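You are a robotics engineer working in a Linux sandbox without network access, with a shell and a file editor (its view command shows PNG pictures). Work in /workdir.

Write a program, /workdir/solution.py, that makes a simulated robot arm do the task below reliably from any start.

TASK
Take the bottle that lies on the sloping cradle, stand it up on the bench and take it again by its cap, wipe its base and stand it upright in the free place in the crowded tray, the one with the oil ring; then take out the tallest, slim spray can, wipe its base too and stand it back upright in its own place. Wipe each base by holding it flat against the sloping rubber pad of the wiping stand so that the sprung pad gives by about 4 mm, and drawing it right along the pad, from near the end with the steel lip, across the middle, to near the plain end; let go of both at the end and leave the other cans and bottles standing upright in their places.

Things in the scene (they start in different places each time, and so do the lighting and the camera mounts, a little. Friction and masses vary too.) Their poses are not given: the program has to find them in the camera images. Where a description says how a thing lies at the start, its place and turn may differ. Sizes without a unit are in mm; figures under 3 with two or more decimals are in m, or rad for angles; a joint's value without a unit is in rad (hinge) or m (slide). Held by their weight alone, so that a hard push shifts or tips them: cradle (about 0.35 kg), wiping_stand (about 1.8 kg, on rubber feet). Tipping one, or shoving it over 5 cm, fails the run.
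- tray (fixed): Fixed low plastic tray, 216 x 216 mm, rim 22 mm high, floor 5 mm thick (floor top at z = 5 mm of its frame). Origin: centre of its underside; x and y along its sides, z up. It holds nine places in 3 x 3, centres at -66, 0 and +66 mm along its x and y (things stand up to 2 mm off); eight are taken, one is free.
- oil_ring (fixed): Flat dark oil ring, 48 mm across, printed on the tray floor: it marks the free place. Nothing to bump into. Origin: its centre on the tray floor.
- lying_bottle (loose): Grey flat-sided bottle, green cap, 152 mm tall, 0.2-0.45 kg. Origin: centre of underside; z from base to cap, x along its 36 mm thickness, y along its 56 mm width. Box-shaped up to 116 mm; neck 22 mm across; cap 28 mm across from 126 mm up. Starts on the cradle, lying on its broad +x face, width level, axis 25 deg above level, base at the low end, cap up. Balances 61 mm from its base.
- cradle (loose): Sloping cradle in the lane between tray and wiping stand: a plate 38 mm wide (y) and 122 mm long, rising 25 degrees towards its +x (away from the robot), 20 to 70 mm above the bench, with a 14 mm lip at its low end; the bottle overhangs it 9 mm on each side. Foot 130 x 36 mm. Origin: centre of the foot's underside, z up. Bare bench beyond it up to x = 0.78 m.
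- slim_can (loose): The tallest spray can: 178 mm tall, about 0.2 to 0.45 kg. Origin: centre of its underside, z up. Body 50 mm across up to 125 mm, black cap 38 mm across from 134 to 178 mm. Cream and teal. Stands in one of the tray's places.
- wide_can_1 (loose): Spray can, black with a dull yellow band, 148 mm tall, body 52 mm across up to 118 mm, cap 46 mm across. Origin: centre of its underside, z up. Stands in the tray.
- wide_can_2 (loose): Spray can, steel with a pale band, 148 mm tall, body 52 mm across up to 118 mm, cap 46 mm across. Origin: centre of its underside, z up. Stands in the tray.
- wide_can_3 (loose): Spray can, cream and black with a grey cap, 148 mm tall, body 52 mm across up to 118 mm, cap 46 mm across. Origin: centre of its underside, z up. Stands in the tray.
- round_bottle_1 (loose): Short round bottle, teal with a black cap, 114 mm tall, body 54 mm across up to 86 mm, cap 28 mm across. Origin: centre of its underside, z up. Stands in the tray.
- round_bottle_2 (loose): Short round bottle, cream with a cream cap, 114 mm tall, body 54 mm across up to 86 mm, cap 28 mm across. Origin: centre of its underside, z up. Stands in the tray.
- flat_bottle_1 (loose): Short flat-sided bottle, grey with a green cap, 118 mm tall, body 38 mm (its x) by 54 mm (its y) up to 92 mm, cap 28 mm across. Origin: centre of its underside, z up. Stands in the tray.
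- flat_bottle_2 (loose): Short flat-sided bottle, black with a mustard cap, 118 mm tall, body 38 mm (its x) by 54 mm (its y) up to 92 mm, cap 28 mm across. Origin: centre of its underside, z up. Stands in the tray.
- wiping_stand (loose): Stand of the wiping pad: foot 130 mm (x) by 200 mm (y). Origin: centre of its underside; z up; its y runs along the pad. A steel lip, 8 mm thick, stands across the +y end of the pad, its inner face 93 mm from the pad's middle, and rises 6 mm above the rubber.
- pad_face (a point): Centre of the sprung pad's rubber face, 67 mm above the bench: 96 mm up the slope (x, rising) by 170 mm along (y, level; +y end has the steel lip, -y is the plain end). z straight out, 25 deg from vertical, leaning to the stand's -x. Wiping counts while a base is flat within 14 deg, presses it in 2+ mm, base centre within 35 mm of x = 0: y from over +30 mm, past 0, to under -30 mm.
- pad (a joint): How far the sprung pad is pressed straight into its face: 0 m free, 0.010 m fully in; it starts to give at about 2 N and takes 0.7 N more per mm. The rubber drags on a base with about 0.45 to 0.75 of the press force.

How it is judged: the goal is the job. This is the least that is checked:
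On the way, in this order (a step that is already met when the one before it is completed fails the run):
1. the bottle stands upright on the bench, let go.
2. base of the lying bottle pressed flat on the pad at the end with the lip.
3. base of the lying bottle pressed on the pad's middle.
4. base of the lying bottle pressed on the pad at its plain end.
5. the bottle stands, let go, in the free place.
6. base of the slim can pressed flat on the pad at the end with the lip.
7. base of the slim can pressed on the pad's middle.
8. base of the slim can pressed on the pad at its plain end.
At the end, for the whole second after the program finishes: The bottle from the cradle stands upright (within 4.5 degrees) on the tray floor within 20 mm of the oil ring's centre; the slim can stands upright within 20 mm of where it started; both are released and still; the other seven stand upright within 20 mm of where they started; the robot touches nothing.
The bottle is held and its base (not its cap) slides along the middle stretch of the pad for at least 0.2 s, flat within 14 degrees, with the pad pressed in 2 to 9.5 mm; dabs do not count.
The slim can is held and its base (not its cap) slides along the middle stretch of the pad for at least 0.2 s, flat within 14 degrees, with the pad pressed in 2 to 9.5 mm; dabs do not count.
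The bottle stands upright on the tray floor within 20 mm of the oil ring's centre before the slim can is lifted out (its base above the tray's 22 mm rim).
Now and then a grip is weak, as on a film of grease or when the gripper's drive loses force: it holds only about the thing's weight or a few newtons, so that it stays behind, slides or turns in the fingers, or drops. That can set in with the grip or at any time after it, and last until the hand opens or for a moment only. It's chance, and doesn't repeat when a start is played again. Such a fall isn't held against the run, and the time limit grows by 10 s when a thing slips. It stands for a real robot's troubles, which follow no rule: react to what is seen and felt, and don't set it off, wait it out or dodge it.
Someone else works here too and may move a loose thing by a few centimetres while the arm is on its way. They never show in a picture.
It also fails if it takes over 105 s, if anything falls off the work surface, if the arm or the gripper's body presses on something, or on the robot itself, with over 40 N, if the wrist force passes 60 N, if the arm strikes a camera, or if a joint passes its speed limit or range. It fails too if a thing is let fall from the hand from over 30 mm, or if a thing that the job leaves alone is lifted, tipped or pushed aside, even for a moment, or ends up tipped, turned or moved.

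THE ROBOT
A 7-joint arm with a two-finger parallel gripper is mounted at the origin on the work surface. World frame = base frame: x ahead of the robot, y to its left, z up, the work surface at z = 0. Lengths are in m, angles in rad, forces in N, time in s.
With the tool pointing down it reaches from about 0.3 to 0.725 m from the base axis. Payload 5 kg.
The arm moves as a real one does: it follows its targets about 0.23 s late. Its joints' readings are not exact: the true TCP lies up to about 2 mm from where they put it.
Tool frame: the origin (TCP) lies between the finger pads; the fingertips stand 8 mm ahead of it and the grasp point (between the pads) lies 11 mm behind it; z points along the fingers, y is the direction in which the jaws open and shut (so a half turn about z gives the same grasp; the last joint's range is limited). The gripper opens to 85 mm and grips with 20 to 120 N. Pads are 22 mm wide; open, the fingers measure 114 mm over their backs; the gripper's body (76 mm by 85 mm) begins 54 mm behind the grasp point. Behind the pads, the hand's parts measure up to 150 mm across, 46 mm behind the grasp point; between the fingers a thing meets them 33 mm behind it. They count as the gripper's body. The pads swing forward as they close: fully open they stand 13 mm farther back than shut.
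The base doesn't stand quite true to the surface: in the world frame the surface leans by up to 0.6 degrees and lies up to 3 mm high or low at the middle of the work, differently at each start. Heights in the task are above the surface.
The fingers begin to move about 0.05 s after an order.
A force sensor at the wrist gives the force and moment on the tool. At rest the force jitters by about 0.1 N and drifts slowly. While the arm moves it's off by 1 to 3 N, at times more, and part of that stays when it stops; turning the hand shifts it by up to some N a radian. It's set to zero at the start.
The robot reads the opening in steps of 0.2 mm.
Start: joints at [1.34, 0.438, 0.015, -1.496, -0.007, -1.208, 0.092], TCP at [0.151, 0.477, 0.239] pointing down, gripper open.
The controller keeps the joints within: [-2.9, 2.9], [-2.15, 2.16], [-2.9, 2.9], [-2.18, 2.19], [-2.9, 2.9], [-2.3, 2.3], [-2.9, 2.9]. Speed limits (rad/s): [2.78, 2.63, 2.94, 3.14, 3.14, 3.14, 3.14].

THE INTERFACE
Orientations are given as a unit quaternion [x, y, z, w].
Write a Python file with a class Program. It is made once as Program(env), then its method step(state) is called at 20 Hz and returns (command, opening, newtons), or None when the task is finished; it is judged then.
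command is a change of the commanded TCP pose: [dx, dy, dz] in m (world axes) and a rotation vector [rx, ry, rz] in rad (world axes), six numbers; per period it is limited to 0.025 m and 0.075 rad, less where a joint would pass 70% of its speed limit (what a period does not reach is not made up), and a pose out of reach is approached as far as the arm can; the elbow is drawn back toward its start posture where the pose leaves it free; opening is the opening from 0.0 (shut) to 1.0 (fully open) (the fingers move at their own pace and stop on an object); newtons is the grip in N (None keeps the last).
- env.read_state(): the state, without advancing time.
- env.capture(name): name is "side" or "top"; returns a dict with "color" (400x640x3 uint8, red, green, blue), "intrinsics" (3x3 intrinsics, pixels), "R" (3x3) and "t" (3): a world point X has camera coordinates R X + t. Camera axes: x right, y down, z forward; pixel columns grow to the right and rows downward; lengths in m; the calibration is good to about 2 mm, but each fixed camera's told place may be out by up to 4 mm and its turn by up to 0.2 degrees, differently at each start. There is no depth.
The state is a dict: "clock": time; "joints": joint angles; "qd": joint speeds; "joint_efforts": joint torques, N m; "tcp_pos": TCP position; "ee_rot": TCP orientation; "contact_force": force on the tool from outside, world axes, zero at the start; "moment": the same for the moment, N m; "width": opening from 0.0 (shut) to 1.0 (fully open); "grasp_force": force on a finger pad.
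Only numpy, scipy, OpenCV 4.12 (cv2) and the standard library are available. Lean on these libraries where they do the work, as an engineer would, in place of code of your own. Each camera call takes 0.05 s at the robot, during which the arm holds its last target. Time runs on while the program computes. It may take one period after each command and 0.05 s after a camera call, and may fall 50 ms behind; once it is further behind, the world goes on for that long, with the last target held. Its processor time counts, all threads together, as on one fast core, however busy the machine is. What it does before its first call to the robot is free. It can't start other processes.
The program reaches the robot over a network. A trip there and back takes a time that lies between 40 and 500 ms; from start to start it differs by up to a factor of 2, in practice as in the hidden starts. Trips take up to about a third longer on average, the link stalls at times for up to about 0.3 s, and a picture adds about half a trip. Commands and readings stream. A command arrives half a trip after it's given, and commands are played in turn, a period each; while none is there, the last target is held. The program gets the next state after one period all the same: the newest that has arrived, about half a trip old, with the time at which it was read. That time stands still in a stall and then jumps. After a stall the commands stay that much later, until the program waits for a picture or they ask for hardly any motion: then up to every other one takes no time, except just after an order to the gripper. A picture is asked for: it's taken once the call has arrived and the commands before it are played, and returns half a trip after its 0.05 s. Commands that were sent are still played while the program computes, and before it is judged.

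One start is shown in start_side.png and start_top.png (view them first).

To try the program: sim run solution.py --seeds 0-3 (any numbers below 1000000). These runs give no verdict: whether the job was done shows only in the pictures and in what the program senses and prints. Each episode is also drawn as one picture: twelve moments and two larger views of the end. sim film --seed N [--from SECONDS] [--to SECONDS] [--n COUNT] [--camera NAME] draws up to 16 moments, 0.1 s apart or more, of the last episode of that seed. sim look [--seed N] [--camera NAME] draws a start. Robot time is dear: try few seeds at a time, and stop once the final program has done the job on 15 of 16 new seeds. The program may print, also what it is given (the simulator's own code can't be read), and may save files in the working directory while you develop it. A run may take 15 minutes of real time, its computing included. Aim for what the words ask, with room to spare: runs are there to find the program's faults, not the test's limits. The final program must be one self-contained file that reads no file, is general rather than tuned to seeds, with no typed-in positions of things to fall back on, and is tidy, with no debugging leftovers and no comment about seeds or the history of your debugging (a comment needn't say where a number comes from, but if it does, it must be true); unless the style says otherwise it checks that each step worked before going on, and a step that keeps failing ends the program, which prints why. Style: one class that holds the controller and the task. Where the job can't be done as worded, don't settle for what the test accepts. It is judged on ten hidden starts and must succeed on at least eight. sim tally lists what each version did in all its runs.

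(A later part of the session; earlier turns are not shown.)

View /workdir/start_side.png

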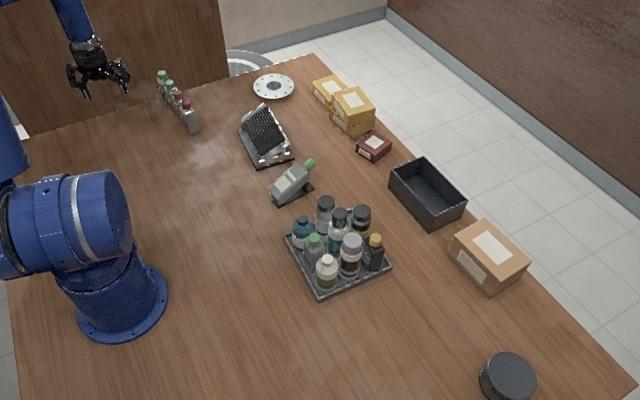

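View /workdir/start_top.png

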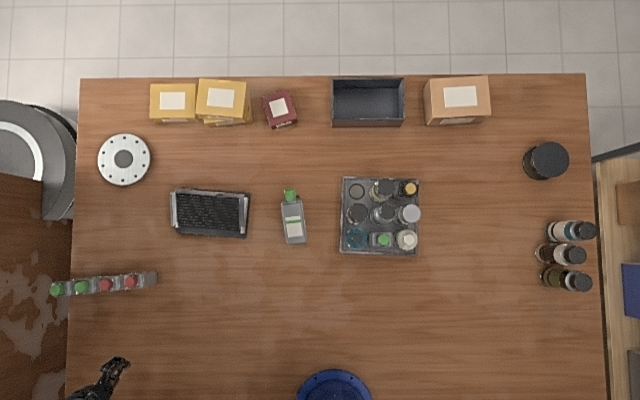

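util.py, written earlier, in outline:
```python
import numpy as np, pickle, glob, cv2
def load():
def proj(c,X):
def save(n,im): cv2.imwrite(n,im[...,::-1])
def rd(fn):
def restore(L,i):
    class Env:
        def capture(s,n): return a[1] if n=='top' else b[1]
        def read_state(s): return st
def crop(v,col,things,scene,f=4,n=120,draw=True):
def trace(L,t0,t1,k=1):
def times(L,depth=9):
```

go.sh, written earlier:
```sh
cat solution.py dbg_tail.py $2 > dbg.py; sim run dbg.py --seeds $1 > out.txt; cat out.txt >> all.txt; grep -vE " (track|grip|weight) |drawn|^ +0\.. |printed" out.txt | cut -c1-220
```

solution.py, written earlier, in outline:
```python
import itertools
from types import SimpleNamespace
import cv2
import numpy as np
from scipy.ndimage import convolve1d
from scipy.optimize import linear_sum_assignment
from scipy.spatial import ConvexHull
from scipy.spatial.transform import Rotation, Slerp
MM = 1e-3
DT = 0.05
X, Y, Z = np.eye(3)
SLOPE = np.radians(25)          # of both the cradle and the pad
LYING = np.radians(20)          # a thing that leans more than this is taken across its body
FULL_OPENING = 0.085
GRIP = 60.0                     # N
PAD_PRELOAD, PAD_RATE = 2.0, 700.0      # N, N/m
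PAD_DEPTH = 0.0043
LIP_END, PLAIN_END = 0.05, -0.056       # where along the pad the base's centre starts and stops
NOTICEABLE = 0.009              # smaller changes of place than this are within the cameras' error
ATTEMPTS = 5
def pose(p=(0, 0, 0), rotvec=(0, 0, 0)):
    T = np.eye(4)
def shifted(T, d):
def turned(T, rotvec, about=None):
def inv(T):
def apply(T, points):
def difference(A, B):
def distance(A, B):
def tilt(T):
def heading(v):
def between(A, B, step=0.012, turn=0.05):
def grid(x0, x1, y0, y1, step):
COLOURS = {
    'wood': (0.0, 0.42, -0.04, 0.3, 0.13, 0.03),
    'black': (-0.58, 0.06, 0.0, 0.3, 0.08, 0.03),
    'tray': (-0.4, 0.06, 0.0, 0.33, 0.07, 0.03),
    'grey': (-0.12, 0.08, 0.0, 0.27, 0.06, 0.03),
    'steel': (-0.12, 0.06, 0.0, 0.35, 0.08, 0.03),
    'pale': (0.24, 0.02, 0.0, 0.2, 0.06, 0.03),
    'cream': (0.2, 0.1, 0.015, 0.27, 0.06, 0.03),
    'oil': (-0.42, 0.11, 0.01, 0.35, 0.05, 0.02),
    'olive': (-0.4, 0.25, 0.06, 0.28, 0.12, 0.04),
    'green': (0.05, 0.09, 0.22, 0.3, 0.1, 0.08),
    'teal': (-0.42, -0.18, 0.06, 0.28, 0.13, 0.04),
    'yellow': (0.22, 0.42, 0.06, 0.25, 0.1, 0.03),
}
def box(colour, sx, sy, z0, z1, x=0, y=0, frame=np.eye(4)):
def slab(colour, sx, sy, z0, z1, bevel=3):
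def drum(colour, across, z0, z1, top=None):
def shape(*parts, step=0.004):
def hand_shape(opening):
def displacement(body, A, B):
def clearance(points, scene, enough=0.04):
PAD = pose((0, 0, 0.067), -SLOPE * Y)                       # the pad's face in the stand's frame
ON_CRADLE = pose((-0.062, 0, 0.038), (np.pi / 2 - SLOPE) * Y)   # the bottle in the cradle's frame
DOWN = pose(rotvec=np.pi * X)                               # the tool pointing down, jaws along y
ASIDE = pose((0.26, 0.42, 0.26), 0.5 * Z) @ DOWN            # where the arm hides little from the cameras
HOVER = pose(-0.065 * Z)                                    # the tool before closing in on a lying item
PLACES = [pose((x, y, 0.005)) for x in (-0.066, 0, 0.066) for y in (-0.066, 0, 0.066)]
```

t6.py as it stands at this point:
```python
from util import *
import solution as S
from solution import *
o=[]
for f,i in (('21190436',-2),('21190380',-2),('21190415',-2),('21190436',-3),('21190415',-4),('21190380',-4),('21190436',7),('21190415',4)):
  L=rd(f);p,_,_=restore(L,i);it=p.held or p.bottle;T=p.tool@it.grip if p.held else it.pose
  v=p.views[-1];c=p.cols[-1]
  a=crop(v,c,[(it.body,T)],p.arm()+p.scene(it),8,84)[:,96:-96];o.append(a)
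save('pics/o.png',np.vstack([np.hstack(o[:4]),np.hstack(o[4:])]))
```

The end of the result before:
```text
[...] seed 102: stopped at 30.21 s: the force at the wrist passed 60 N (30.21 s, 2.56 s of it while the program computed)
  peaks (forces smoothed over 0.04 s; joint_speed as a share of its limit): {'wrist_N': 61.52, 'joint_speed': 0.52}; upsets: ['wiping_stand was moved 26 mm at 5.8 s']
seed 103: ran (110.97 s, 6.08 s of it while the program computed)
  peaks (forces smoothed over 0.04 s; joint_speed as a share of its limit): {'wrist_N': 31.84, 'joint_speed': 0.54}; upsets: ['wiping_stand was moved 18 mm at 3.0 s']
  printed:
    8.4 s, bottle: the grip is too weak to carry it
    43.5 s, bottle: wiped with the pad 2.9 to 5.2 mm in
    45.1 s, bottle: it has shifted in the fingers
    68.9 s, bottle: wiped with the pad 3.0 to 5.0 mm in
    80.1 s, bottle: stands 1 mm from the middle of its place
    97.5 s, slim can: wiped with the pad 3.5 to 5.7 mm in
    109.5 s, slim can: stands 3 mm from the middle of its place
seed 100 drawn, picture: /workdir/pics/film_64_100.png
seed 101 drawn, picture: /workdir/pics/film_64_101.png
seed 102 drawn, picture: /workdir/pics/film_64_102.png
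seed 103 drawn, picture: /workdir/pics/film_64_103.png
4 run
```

```bash
cd /workdir && cat >> dbg_tail.py <<'E'
    def has_slipped(s,item,views):
        g=item.grip;r=super().has_slipped(item,views);s.note('grip' if not r else 'SLIP',difference(g,item.grip),s.doubt);return r
    def track(s,views,body,T,name):
        r=super().track(views,body,T,name);s.note('track' if r is T else 'MOVED',name,difference(T,r));return r
    def feel(s,d,f,n,reach,sp):
        T=s.tool;r=yield from super().feel(d,f,n,reach,sp);s.note('felt',distance(T,s.tool),s.doubt);return r
E
sh go.sh 101-103; export OPENBLAS_NUM_THREADS=1; cat > pk.py <<'E'
import sys
from util import *
for f in sys.argv[1:]:
    L=rd(f);l=L['log'];F=np.array([np.linalg.norm(x[0]['contact_force']) for x in l]);o=[]
    for i in np.argsort(-F):
        if F[i]<14: break
        if all(abs(i-j)>30 for j in o): o.append(i);print(f,'%.1f s %.0f N'%(l[i][0]['clock'],F[i]),l[i][3])
E
python3 pk.py $(grep -oP 'logs/r\d+.pkl' out.txt)
```

View /workdir/pics/film_64_102.png

```text
seed 101: ran (70.64 s, 3.83 s of it while the program computed)
  peaks (forces smoothed over 0.04 s; joint_speed as a share of its limit): {'wrist_N': 49.98, 'joint_speed': 0.53}
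    LOG logs/r24390652.pkl
    14.4 felt 0.01 0.0
    27.4 felt 0.0062 0.0
    31.7 s, bottle: wiped with the pad 3.6 to 5.5 mm in
    41.6 felt 0.0028 0.0
    43.3 s, bottle: stands 0 mm from the middle of its place
    55.1 felt 0.0091 0.0
    59.5 s, slim can: wiped with the pad 3.7 to 5.7 mm in
    67.7 felt 0.0066 0.0
    69.2 s, slim can: stands 0 mm from the middle of its place
seed 102: ran (95.15 s, 5.59 s of it while the program computed)
  peaks (forces smoothed over 0.04 s; joint_speed as a share of its limit): {'wrist_N': 14.32, 'joint_speed': 0.54}; upsets: ['wiping_stand was moved 26 mm at 5.3 s']
    LOG logs/r24390623.pkl
    15.1 felt 0.0097 0.0
    25.4 MOVED wiping stand [-24.2 4.6 -0.8 mm -0.0 -0.0 -0.2 d]
    25.4 SLIP [1.8 -0.6 -11.6 mm 0.0 -2.7 -0.0 d] 0.006
    29.5 felt 0.0035 0.006
    30.2 s, bottle: it met something hard on the pad
    31.7 SLIP [-10.7 -0.4 18.4 mm 0.0 -1.4 -0.0 d] 0.006
    37.1 felt 0.017 0.006
    41.5 s, bottle: wiped with the pad 3.6 to 4.8 mm in
    43.0 SLIP [5.6 -0.3 -11.9 mm 0.0 -0.2 -0.0 d] 0.006
    47.4 felt 0.0059 0.006
    51.9 s, bottle: wiped with the pad 3.3 to 4.4 mm in
    61.8 felt 0.0036 0.0056
    63.9 s, bottle: stands 2 mm from the middle of its place
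    77.8 felt 0.0082 0.0
    82.2 s, slim can: wiped with the pad 3.0 to 4.7 mm in
    91.7 felt 0.007 0.0
    93.7 s, slim can: stands 1 mm from the middle of its place
seed 103: ran (102.81 s, 5.44 s of it while the program computed)
  peaks (forces smoothed over 0.04 s; joint_speed as a share of its limit): {'wrist_N': 45.51, 'joint_speed': 0.54}; upsets: ['wiping_stand was moved 18 mm at 2.8 s']
    LOG logs/r24390653.pkl
    15.0 felt 0.0098 0.0
    26.2 MOVED wiping stand [-0.2 -18.8 -0.1 mm 0.0 -0.0 0.0 d]
    31.0 felt 0.0072 0.0
    35.4 s, bottle: wiped with the pad 3.5 to 4.7 mm in
    36.9 SLIP [25.3 1.0 -3.5 mm -0.1 8.2 -0.0 d] 0.006
    36.9 s, bottle: it has shifted in the fingers
    39.5 SLIP [-23.6 -0.2 -2.3 mm 0.0 -7.2 0.0 d] 0.006
    45.3 felt 0.0108 0.006
    57.0 felt 0.0067 0.0
    61.4 s, bottle: wiped with the pad 3.5 to 5.4 mm in
    71.2 felt 0.007 0.0
    73.0 s, bottle: stands 1 mm from the middle of its place
    85.8 felt 0.0074 0.0
    90.2 s, slim can: wiped with the pad 3.6 to 5.4 mm in
    95.2 SLIP [-2.8 1.1 -11.1 mm -0.1 0.8 -0.0 d] 0.006
    99.5 felt 0.0021 0.006
    101.3 s, slim can: stands 4 mm from the middle of its place
3 run
logs/r24390652.pkl 21.1 s 51 N take_by_cap/take/move
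logs/r24390652.pkl 47.5 s 18 N take_by_cap/take/set_fingers
logs/r24390652.pkl 14.5 s 15 N stand_up/put_on_bench/set_down/set_fingers
logs/r24390623.pkl 21.9 s 18 N take_by_cap/take/set_fingers
logs/r24390623.pkl 15.3 s 15 N stand_up/put_on_bench/set_down/set_fingers
logs/r24390653.pkl 22.8 s 48 N take_by_cap/take/move
logs/r24390653.pkl 77.8 s 22 N take_by_cap/take/settle
logs/r24390653.pkl 45.5 s 22 N recover/put_on_bench/set_down/set_fingers
logs/r24390653.pkl 50.9 s 19 N take_by_cap/take/set_fingers
logs/r24390653.pkl 15.2 s 19 N stand_up/put_on_bench/set_down/set_fingers
logs/r24390653.pkl 99.7 s 17 N put_in_tray/set_down/set_fingers
logs/r24390653.pkl 7.0 s 14 N stand_up/take/set_fingers
```

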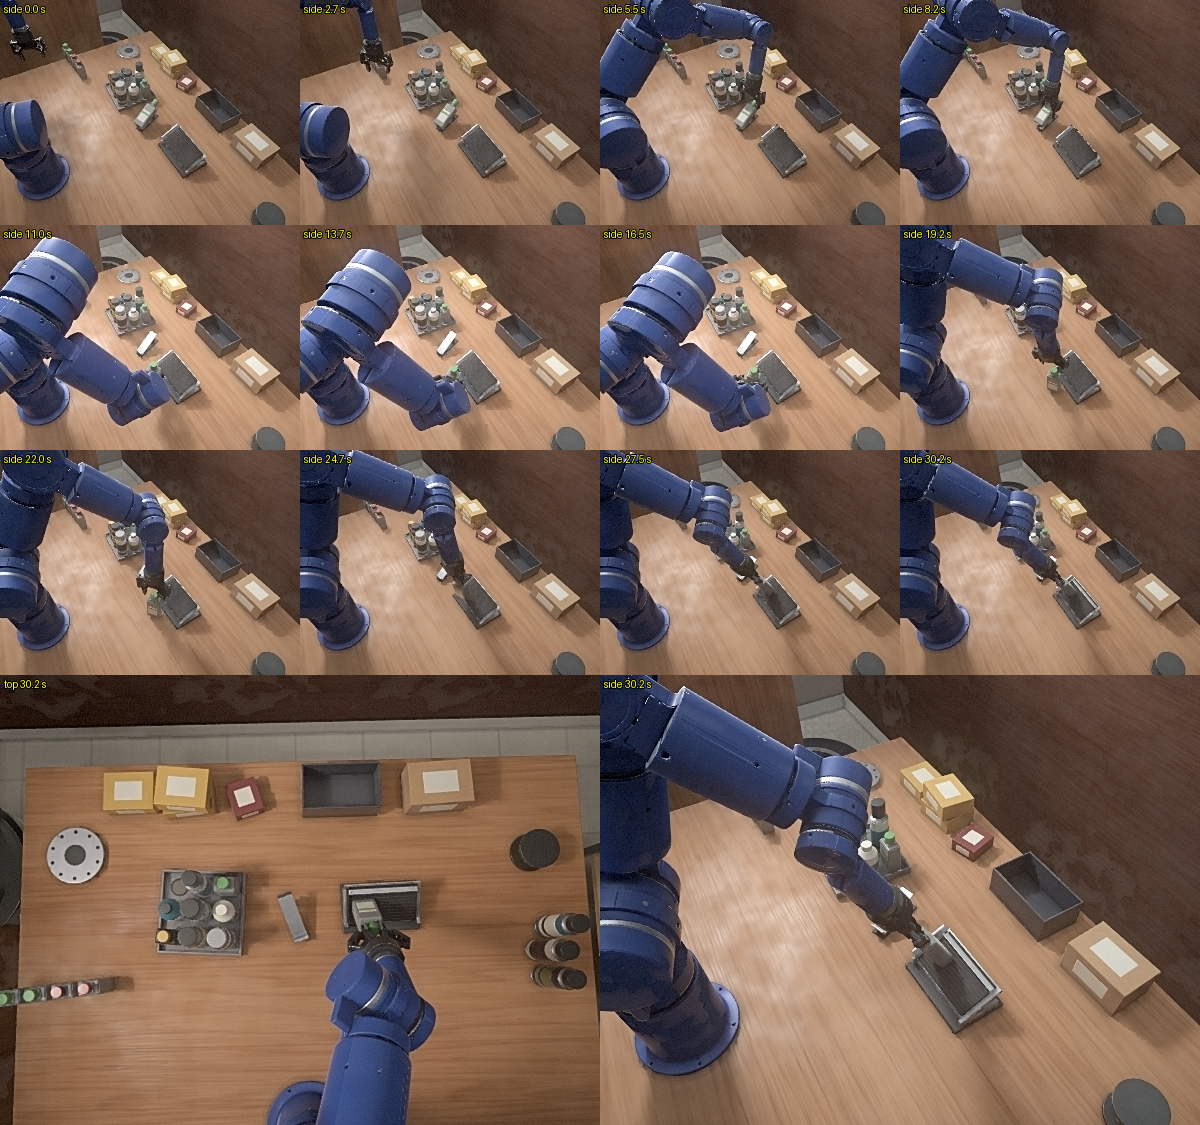

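```bash
cd /workdir && export OPENBLAS_NUM_THREADS=1; python3 -c "
from util import *
L=rd('24390652');trace(L,20.1,21.9,1);print();L=rd('24390653');trace(L,22,23.4,1)" | cut -c1-200; cat t8.py; cat > sl.py <<'E'
from util import *
import solution as S
from solution import *
o=[]
for f in ('24390623','24390653'):
    L=rd(f);ks=[x for x in L['shot'] if x[0]=='side']
    for n,a in L['note']:
        if a[0]!='SLIP': continue
        i=max(k for k,x in enumerate(ks) if x[3]<=n);p,_,_=restore(L,i);it=p.held;T=p.tool@it.grip;d=a[1];G=shifted(turned(it.grip,d[3:]),d[:3])
        for v,c in zip(p.views,p.cols):
            im=crop(v,c,[(it.body,T),(it.body,p.tool@G)],p.arm()+p.scene(it),5,90);cv2.putText(im,'%s:%d %.1f'%(f,i,p.state['clock']),(5,20),0,.6,(255,255,255),2);o.append(im)
while len(o)%4:o.append(0*o[0])
save('pics/o.png',np.vstack([np.hstack(o[i:i+4]) for i in range(0,len(o),4)]))
E
python3 sl.py
```

View /workdir/pics/o.png

```text
20.11 [478.3 162.3 134.6] [-0.2 -0.3 -1.8] F [ 4.4 -2.7  0.2] M [ 4.8  7.7 12.1] w68.1 g0 qd0.03 take_by_cap/take/mean_force
20.16 [478.4 162.3 134.3] [-0.3 -0.3 -1.5] F [ 4.4 -2.7  0.3] M [ 4.4  7.5 11.1] w68.1 g0 qd0.02 take_by_cap/take/mean_force
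20.21 [478.4 162.3 134.0] [-0.3 -0.4 -1.2] F [ 4.3 -2.8  0.2] M [ 3.5  7.1 10.2] w68.1 g0 qd0.02 take_by_cap/take/mean_force
20.26 [478.4 162.3 133.8] [-0.2 -0.4 -1.0] F [ 4.2 -3.0  0.3] M [ 4.4  7.5 11.7] w68.1 g0 qd0.02 take_by_cap/take/mean_force
20.31 [478.3 162.3 133.5] [-0.2 -0.3 -0.7] F [ 4.2 -2.7  0.3] M [ 4.4  8.2 11.3] w68.1 g0 qd0.02 take_by_cap/take/set_fingers
20.36 [478.3 162.3 133.3] [-0.1 -0.3 -0.5] F [ 4.5 -2.8  0.4] M [ 4.2  7.5 11.7] w68.1 g0 qd0.02 take_by_cap/take/set_fingers
20.41 [478.2 162.2 133.1] [-0.1 -0.3 -0.4] F [ 4.4 -2.7  0.2] M [ 3.8  7.8 11.4] w68.1 g0 qd0.02 take_by_cap/take/set_fingers
20.46 [478.1 162.2 133.0] [-0.0 -0.3 -0.2] F [ 4.4 -2.7 -0.1] M [ 4.1  7.2 12.0] w68.1 g0 qd0.02 take_by_cap/take/set_fingers
20.51 [478.1 162.2 132.8] [ 0.0 -0.2 -0.0] F [ 4.5 -2.8  0.1] M [ 4.0  7.3 12.4] w63.3 g0 qd0.02 take_by_cap/take/set_fingers
20.56 [478.0 162.1 132.6] [ 0.1 -0.2  0.2] F [ 4.5 -2.6  0.1] M [ 3.6  7.4 11.6] w56.2 g0 qd0.02 take_by_cap/take/set_fingers
20.61 [478.0 162.1 132.5] [ 0.2 -0.2  0.3] F [ 4.3 -2.5  0.3] M [ 4.0  6.9 12.8] w48.7 g0 qd0.02 take_by_cap/take/set_fingers
20.66 [477.9 162.1 132.3] [ 0.2 -0.1  0.5] F [ 4.4 -2.7  0.1] M [ 3.5  7.4 10.9] w41.3 g0 qd0.02 take_by_cap/take/set_fingers
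20.71 [477.9 162.1 132.2] [ 0.3 -0.1  0.6] F [ 4.5 -2.7  0.3] M [ 3.7  7.2 11.6] w33.7 g0 qd0.02 take_by_cap/take/set_fingers
20.75 [477.8 162.0 132.1] [ 0.3 -0.1  0.7] F [ 4.3 -1.9  2.9] M [19.9  0.5 11.6] w27.4 g5 qd0.03 take_by_cap/take/set_fingers
20.81 [478.1 161.7 132.2] [0.0 0.2 0.6] F [ 0.9 -3.0 24.6] M [19.2 65.0 12.6] w26.2 g58 qd0.01 take_by_cap/take/set_fingers
20.85 [478.2 161.7 132.1] [-0.1  0.3  0.6] F [ 0.1 -2.9 28.7] M [16.9 80.9 13.1] w26.2 g58 qd0.01 take_by_cap/take/set_fingers
20.91 [478.3 161.6 132.1] [-0.2  0.3  0.7] F [-0.7 -3.1 33.4] M [ 12.0 102.3  12.3] w26.2 g59 qd0.02 take_by_cap/take/move
20.96 [478.5 161.6 132.1] [-0.3  0.4  1.0] F [-1.5 -3.5 37.7] M [  5.2 120.7  12.4] w26.2 g59 qd0.02 take_by_cap/take/move
21.01 [478.6 161.5 132.1] [-0.4  0.4  2.3] F [-2.5 -3.7 42.0] M [ -1.0 140.7  11.3] w26.2 g60 qd0.02 take_by_cap/take/move
21.06 [478.7 161.5 132.1] [-0.6  0.4  5.0] F [-3.4 -4.0 46.3] M [ -4.8 157.3  10.8] w26.2 g60 qd0.01 take_by_cap/take/move
21.11 [478.8 161.5 132.1] [-0.7  0.5  8.4] F [-4.1 -4.0 50.4] M [ -7.7 172.4  10.5] w26.2 g61 qd0.01 take_by_cap/take/move
21.16 [478.9 161.4 132.1] [-0.8  0.5 11.0] F [-3.8 -4.1 44.8] M [-15.6 170.1  11.1] w26.2 g60 qd0.02 take_by_cap/take/move
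21.21 [479.0 161.5 132.2] [-0.8  0.4 12.3] F [-2.6 -4.3 32.4] M [-28.4 152.5  12.0] w26.2 g59 qd0.02 take_by_cap/take/move
21.26 [479.0 161.7 132.3] [-0.8  0.2 12.5] F [ 0.2 -3.7 21.5] M [-2.9 97.2 12.9] w26.2 g58 qd0.02 take_by_cap/take/move
21.31 [478.9 161.9 132.3] [-0.7 -0.0 12.5] F [ 3.6 -2.9  2.5] M [10.9 23.0 12.8] w26.0 g59 qd0.02 take_by_cap/take/move
21.36 [479.0 162.4 132.7] [-0.8 -0.5 12.1] F [ 4.5 -2.8 -2.2] M [ 4.5  5.3 11.9] w26.0 g59 qd0.03 take_by_cap/take/settle
21.41 [479.0 162.7 133.7] [-0.8 -0.7 11.1] F [ 5.4 -2.3 -2.9] M [12.2 -3.4 11.6] w26.0 g59 qd0.09 take_by_cap/take/settle
21.46 [477.6 162.0 135.3] [ 0.5 -0.1  9.5] F [ 4.9 -3.0 -3.2] M [ 4.3 10.0 12.5] w26.0 g59 qd0.14 take_by_cap/take/settle
21.51 [476.6 161.6 137.2] [1.6 0.4 7.6] F [ 4.1 -2.6 -2.6] M [ 5.7 11.5 11.1] w26.0 g59 qd0.09 take_by_cap/take/settle
21.56 [476.1 161.3 139.2] [2.0 0.6 5.6] F [ 4.1 -2.7 -2.4] M [ 5.0  8.0 11.2] w26.0 g59 qd0.07 take_by_cap/take/settle
21.61 [476.2 161.2 140.9] [2.0 0.7 3.9] F [ 4.2 -2.9 -2.2] M [ 3.7 11.2 11.9] w26.0 g59 qd0.05 take_by_cap/take/settle
21.65 [476.6 161.4 142.2] [1.5 0.5 2.6] F [ 4.9 -2.9 -2.5] M [ 5.1  7.9 12.5] w26.0 g59 qd0.04 take_by_cap/take/settle
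21.71 [477.4 161.8 143.6] [0.7 0.2 1.2] F [ 4.5 -2.6 -2.3] M [ 6.3  6.9 11.3] w26.0 g59 qd0.03 take_by_cap/take/settle
21.75 [477.8 162.0 144.1] [ 0.3 -0.0  0.7] F [ 4.7 -2.7 -2.3] M [ 6.6  7.7 11.8] w26.0 g59 qd0.02 take_by_cap/take/settle
21.81 [478.0 162.1 144.4] [ 0.1 -0.2  0.4] F [ 4.6 -2.6 -2.4] M [ 6.2  7.2 12.7] w26.0 g59 qd0.02 take_by_cap/take/mean_force
21.86 [477.9 162.1 144.5] [ 0.2 -0.2  0.3] F [ 4.5 -2.8 -2.5] M [ 6.2  7.9 11.8] w26.0 g59 qd0.01 take_by_cap/take/mean_force

22.02 [478.4 143.1 133.0] [ 0.0 -0.2 -0.0] F [-3.0 -1.2 -0.4] M [-4.9 11.9 -7.9] w64.6 g0 qd0.02 take_by_cap/take/set_fingers
22.07 [478.4 143.1 132.8] [ 0.1 -0.2  0.1] F [-3.0 -1.4 -0.2] M [-4.6 13.3 -8.8] w57.4 g0 qd0.02 take_by_cap/take/set_fingers
22.12 [478.3 143.1 132.7] [ 0.1 -0.2  0.2] F [-3.3 -1.5 -0.1] M [-4.6 12.4 -8.8] w50.1 g0 qd0.02 take_by_cap/take/set_fingers
22.18 [478.3 143.1 132.6] [ 0.2 -0.2  0.4] F [-3.3 -1.4 -0.2] M [-5.8 12.5 -9.2] w42.5 g0 qd0.02 take_by_cap/take/set_fingers
22.23 [478.2 143.0 132.4] [ 0.2 -0.1  0.5] F [-3.2 -1.4 -0.0] M [-4.6 12.1 -7.8] w35.0 g0 qd0.02 take_by_cap/take/set_fingers
22.27 [478.1 143.0 132.3] [ 0.3 -0.1  0.6] F [-2.7 -0.8  3.0] M [-5.3 12.7 -9.5] w27.6 g6 qd0.03 take_by_cap/take/set_fingers
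22.32 [478.4 142.7 132.4] [0.1 0.2 0.6] F [-6.3 -2.5 17.7] M [-15.8  55.4  -9.3] w26.2 g58 qd0.02 take_by_cap/take/set_fingers
22.37 [478.5 142.6 132.4] [-0.0  0.3  0.6] F [-6.6 -2.3 20.1] M [-12.5  65.7  -8.3] w26.2 g58 qd0.01 take_by_cap/take/set_fingers
22.43 [478.6 142.5 132.4] [-0.1  0.4  0.6] F [-7.5 -2.7 24.0] M [-16.2  82.3  -7.6] w26.2 g58 qd0.01 take_by_cap/take/move
22.48 [478.7 142.4 132.4] [-0.2  0.4  0.9] F [-8.2 -2.7 27.4] M [-23.1  98.7  -9.0] w26.2 g59 qd0.01 take_by_cap/take/move
22.52 [478.8 142.4 132.3] [-0.3  0.5  2.3] F [-8.9 -3.2 31.0] M [-33.0 116.4  -8.0] w26.2 g59 qd0.01 take_by_cap/take/move
22.57 [478.9 142.4 132.3] [-0.4  0.5  5.0] F [-9.4 -3.3 34.4] M [-38.1 130.1  -8.9] w26.2 g59 qd0.01 take_by_cap/take/move
22.62 [479.0 142.3 132.3] [-0.5  0.6  8.3] F [-10.2  -3.6  37.5] M [-41.4 141.9  -9.7] w26.2 g60 qd0.01 take_by_cap/take/move
22.68 [479.1 142.3 132.3] [-0.6  0.6 11.0] F [-10.8  -3.6  40.7] M [-43.6 154.4  -8.9] w26.2 g60 qd0.01 take_by_cap/take/move
22.73 [479.2 142.2 132.3] [-0.7  0.7 12.3] F [-11.4  -3.5  43.8] M [-46.6 165.3  -8.8] w26.2 g60 qd0.01 take_by_cap/take/move
22.77 [479.3 142.2 132.3] [-0.8  0.7 12.7] F [-11.9  -3.8  46.0] M [-49.3 176.2  -8.9] w26.2 g60 qd0.01 take_by_cap/take/move
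22.82 [479.3 142.2 132.4] [-0.9  0.6 12.6] F [-10.1  -3.5  30.5] M [-50.8 155.3  -8.8] w26.2 g59 qd0.02 take_by_cap/take/move
22.88 [479.4 142.6 132.6] [-1.0  0.3 12.4] F [-3.8 -0.8  1.6] M [ 7.9 29.5 -8.2] w26.0 g59 qd0.02 take_by_cap/take/settle
22.93 [479.5 143.1 132.9] [-1.1 -0.2 12.0] F [-3.2 -1.1 -2.6] M [-4.2 12.2 -8.4] w26.0 g59 qd0.03 take_by_cap/take/settle
22.98 [479.6 143.6 133.7] [-1.2 -0.8 11.2] F [-1.9 -0.7 -2.8] M [ 3.5 -5.1 -8.9] w26.0 g59 qd0.07 take_by_cap/take/settle
23.02 [478.2 143.3 135.2] [ 0.2 -0.4  9.8] F [-3.1 -0.8 -3.0] M [-2.8 14.0 -7.8] w26.0 g59 qd0.14 take_by_cap/take/settle
23.07 [477.0 142.7 137.1] [1.4 0.2 7.8] F [-3.3 -0.8 -3.0] M [-4.0 15.1 -8.0] w26.0 g59 qd0.10 take_by_cap/take/settle
23.12 [476.5 142.4 139.1] [1.9 0.4 5.9] F [-3.2 -1.2 -2.9] M [-2.7 11.8 -8.5] w26.0 g59 qd0.07 take_by_cap/take/settle
23.18 [476.3 142.3 140.8] [2.1 0.6 4.2] F [-3.3 -1.1 -3.0] M [-3.6 14.9 -7.4] w26.0 g59 qd0.06 take_by_cap/take/settle
23.22 [476.6 142.3 142.1] [1.8 0.6 2.9] F [-3.3 -1.1 -2.8] M [-4.4 12.1 -8.4] w26.0 g59 qd0.04 take_by_cap/take/settle
23.27 [477.4 142.6 143.5] [1.0 0.3 1.5] F [-3.1 -1.2 -2.6] M [-3.2 10.4 -8.4] w26.0 g59 qd0.03 take_by_cap/take/settle
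23.32 [478.0 142.8 144.2] [0.5 0.0 0.7] F [-2.9 -1.2 -2.6] M [-3.1 10.8 -9.4] w26.0 g59 qd0.02 take_by_cap/take/settle
23.38 [478.2 143.0 144.5] [ 0.2 -0.1  0.4] F [-3.2 -1.5 -2.8] M [-3.5 11.4 -8.8] w26.0 g59 qd0.02 take_by_cap/take/mean_force
from util import *
import solution as S,sys,time
from solution import *
cv2.setNumThreads(1)
rng=np.random.default_rng(0)
def fmt(x): return '[%5.1f %5.1f %5.1f|%5.1f %5.1f]'%(*x[:3]*1e3,*np.degrees(x[4:]))
for f in sys.argv[1:]:
  L=rd(f);n=sum(s[0]=='side' for s in L['shot']);g0=None
  for i in range(1,n):
    p,_,_=restore(L,i)
    if not p.held: g0=None;continue
    it=p.held
    if g0 is None: g0=it.grip.copy()
    out=[]
    for sl,an in ((0,0),(-.012,0),(0,8),(-.006,-20)):
        it.grip=pose((0,0,sl))@pose(-.011*Z,np.radians(an)*Y)@pose(.011*Z)@g0
        N=[];p.note=lambda *a:N.append(a)
        r=p.has_slipped(it,p.views);a=N[0]
        out.append('%s %.2f/%.2f>%.2f/%.2f %s'%('T' if r else '-',*a[1],*a[2],fmt(difference(g0,it.grip) if r or sl or an else a[4])))
    print(f[-3:],i,it.name[:3],len(p.views),*out)
```

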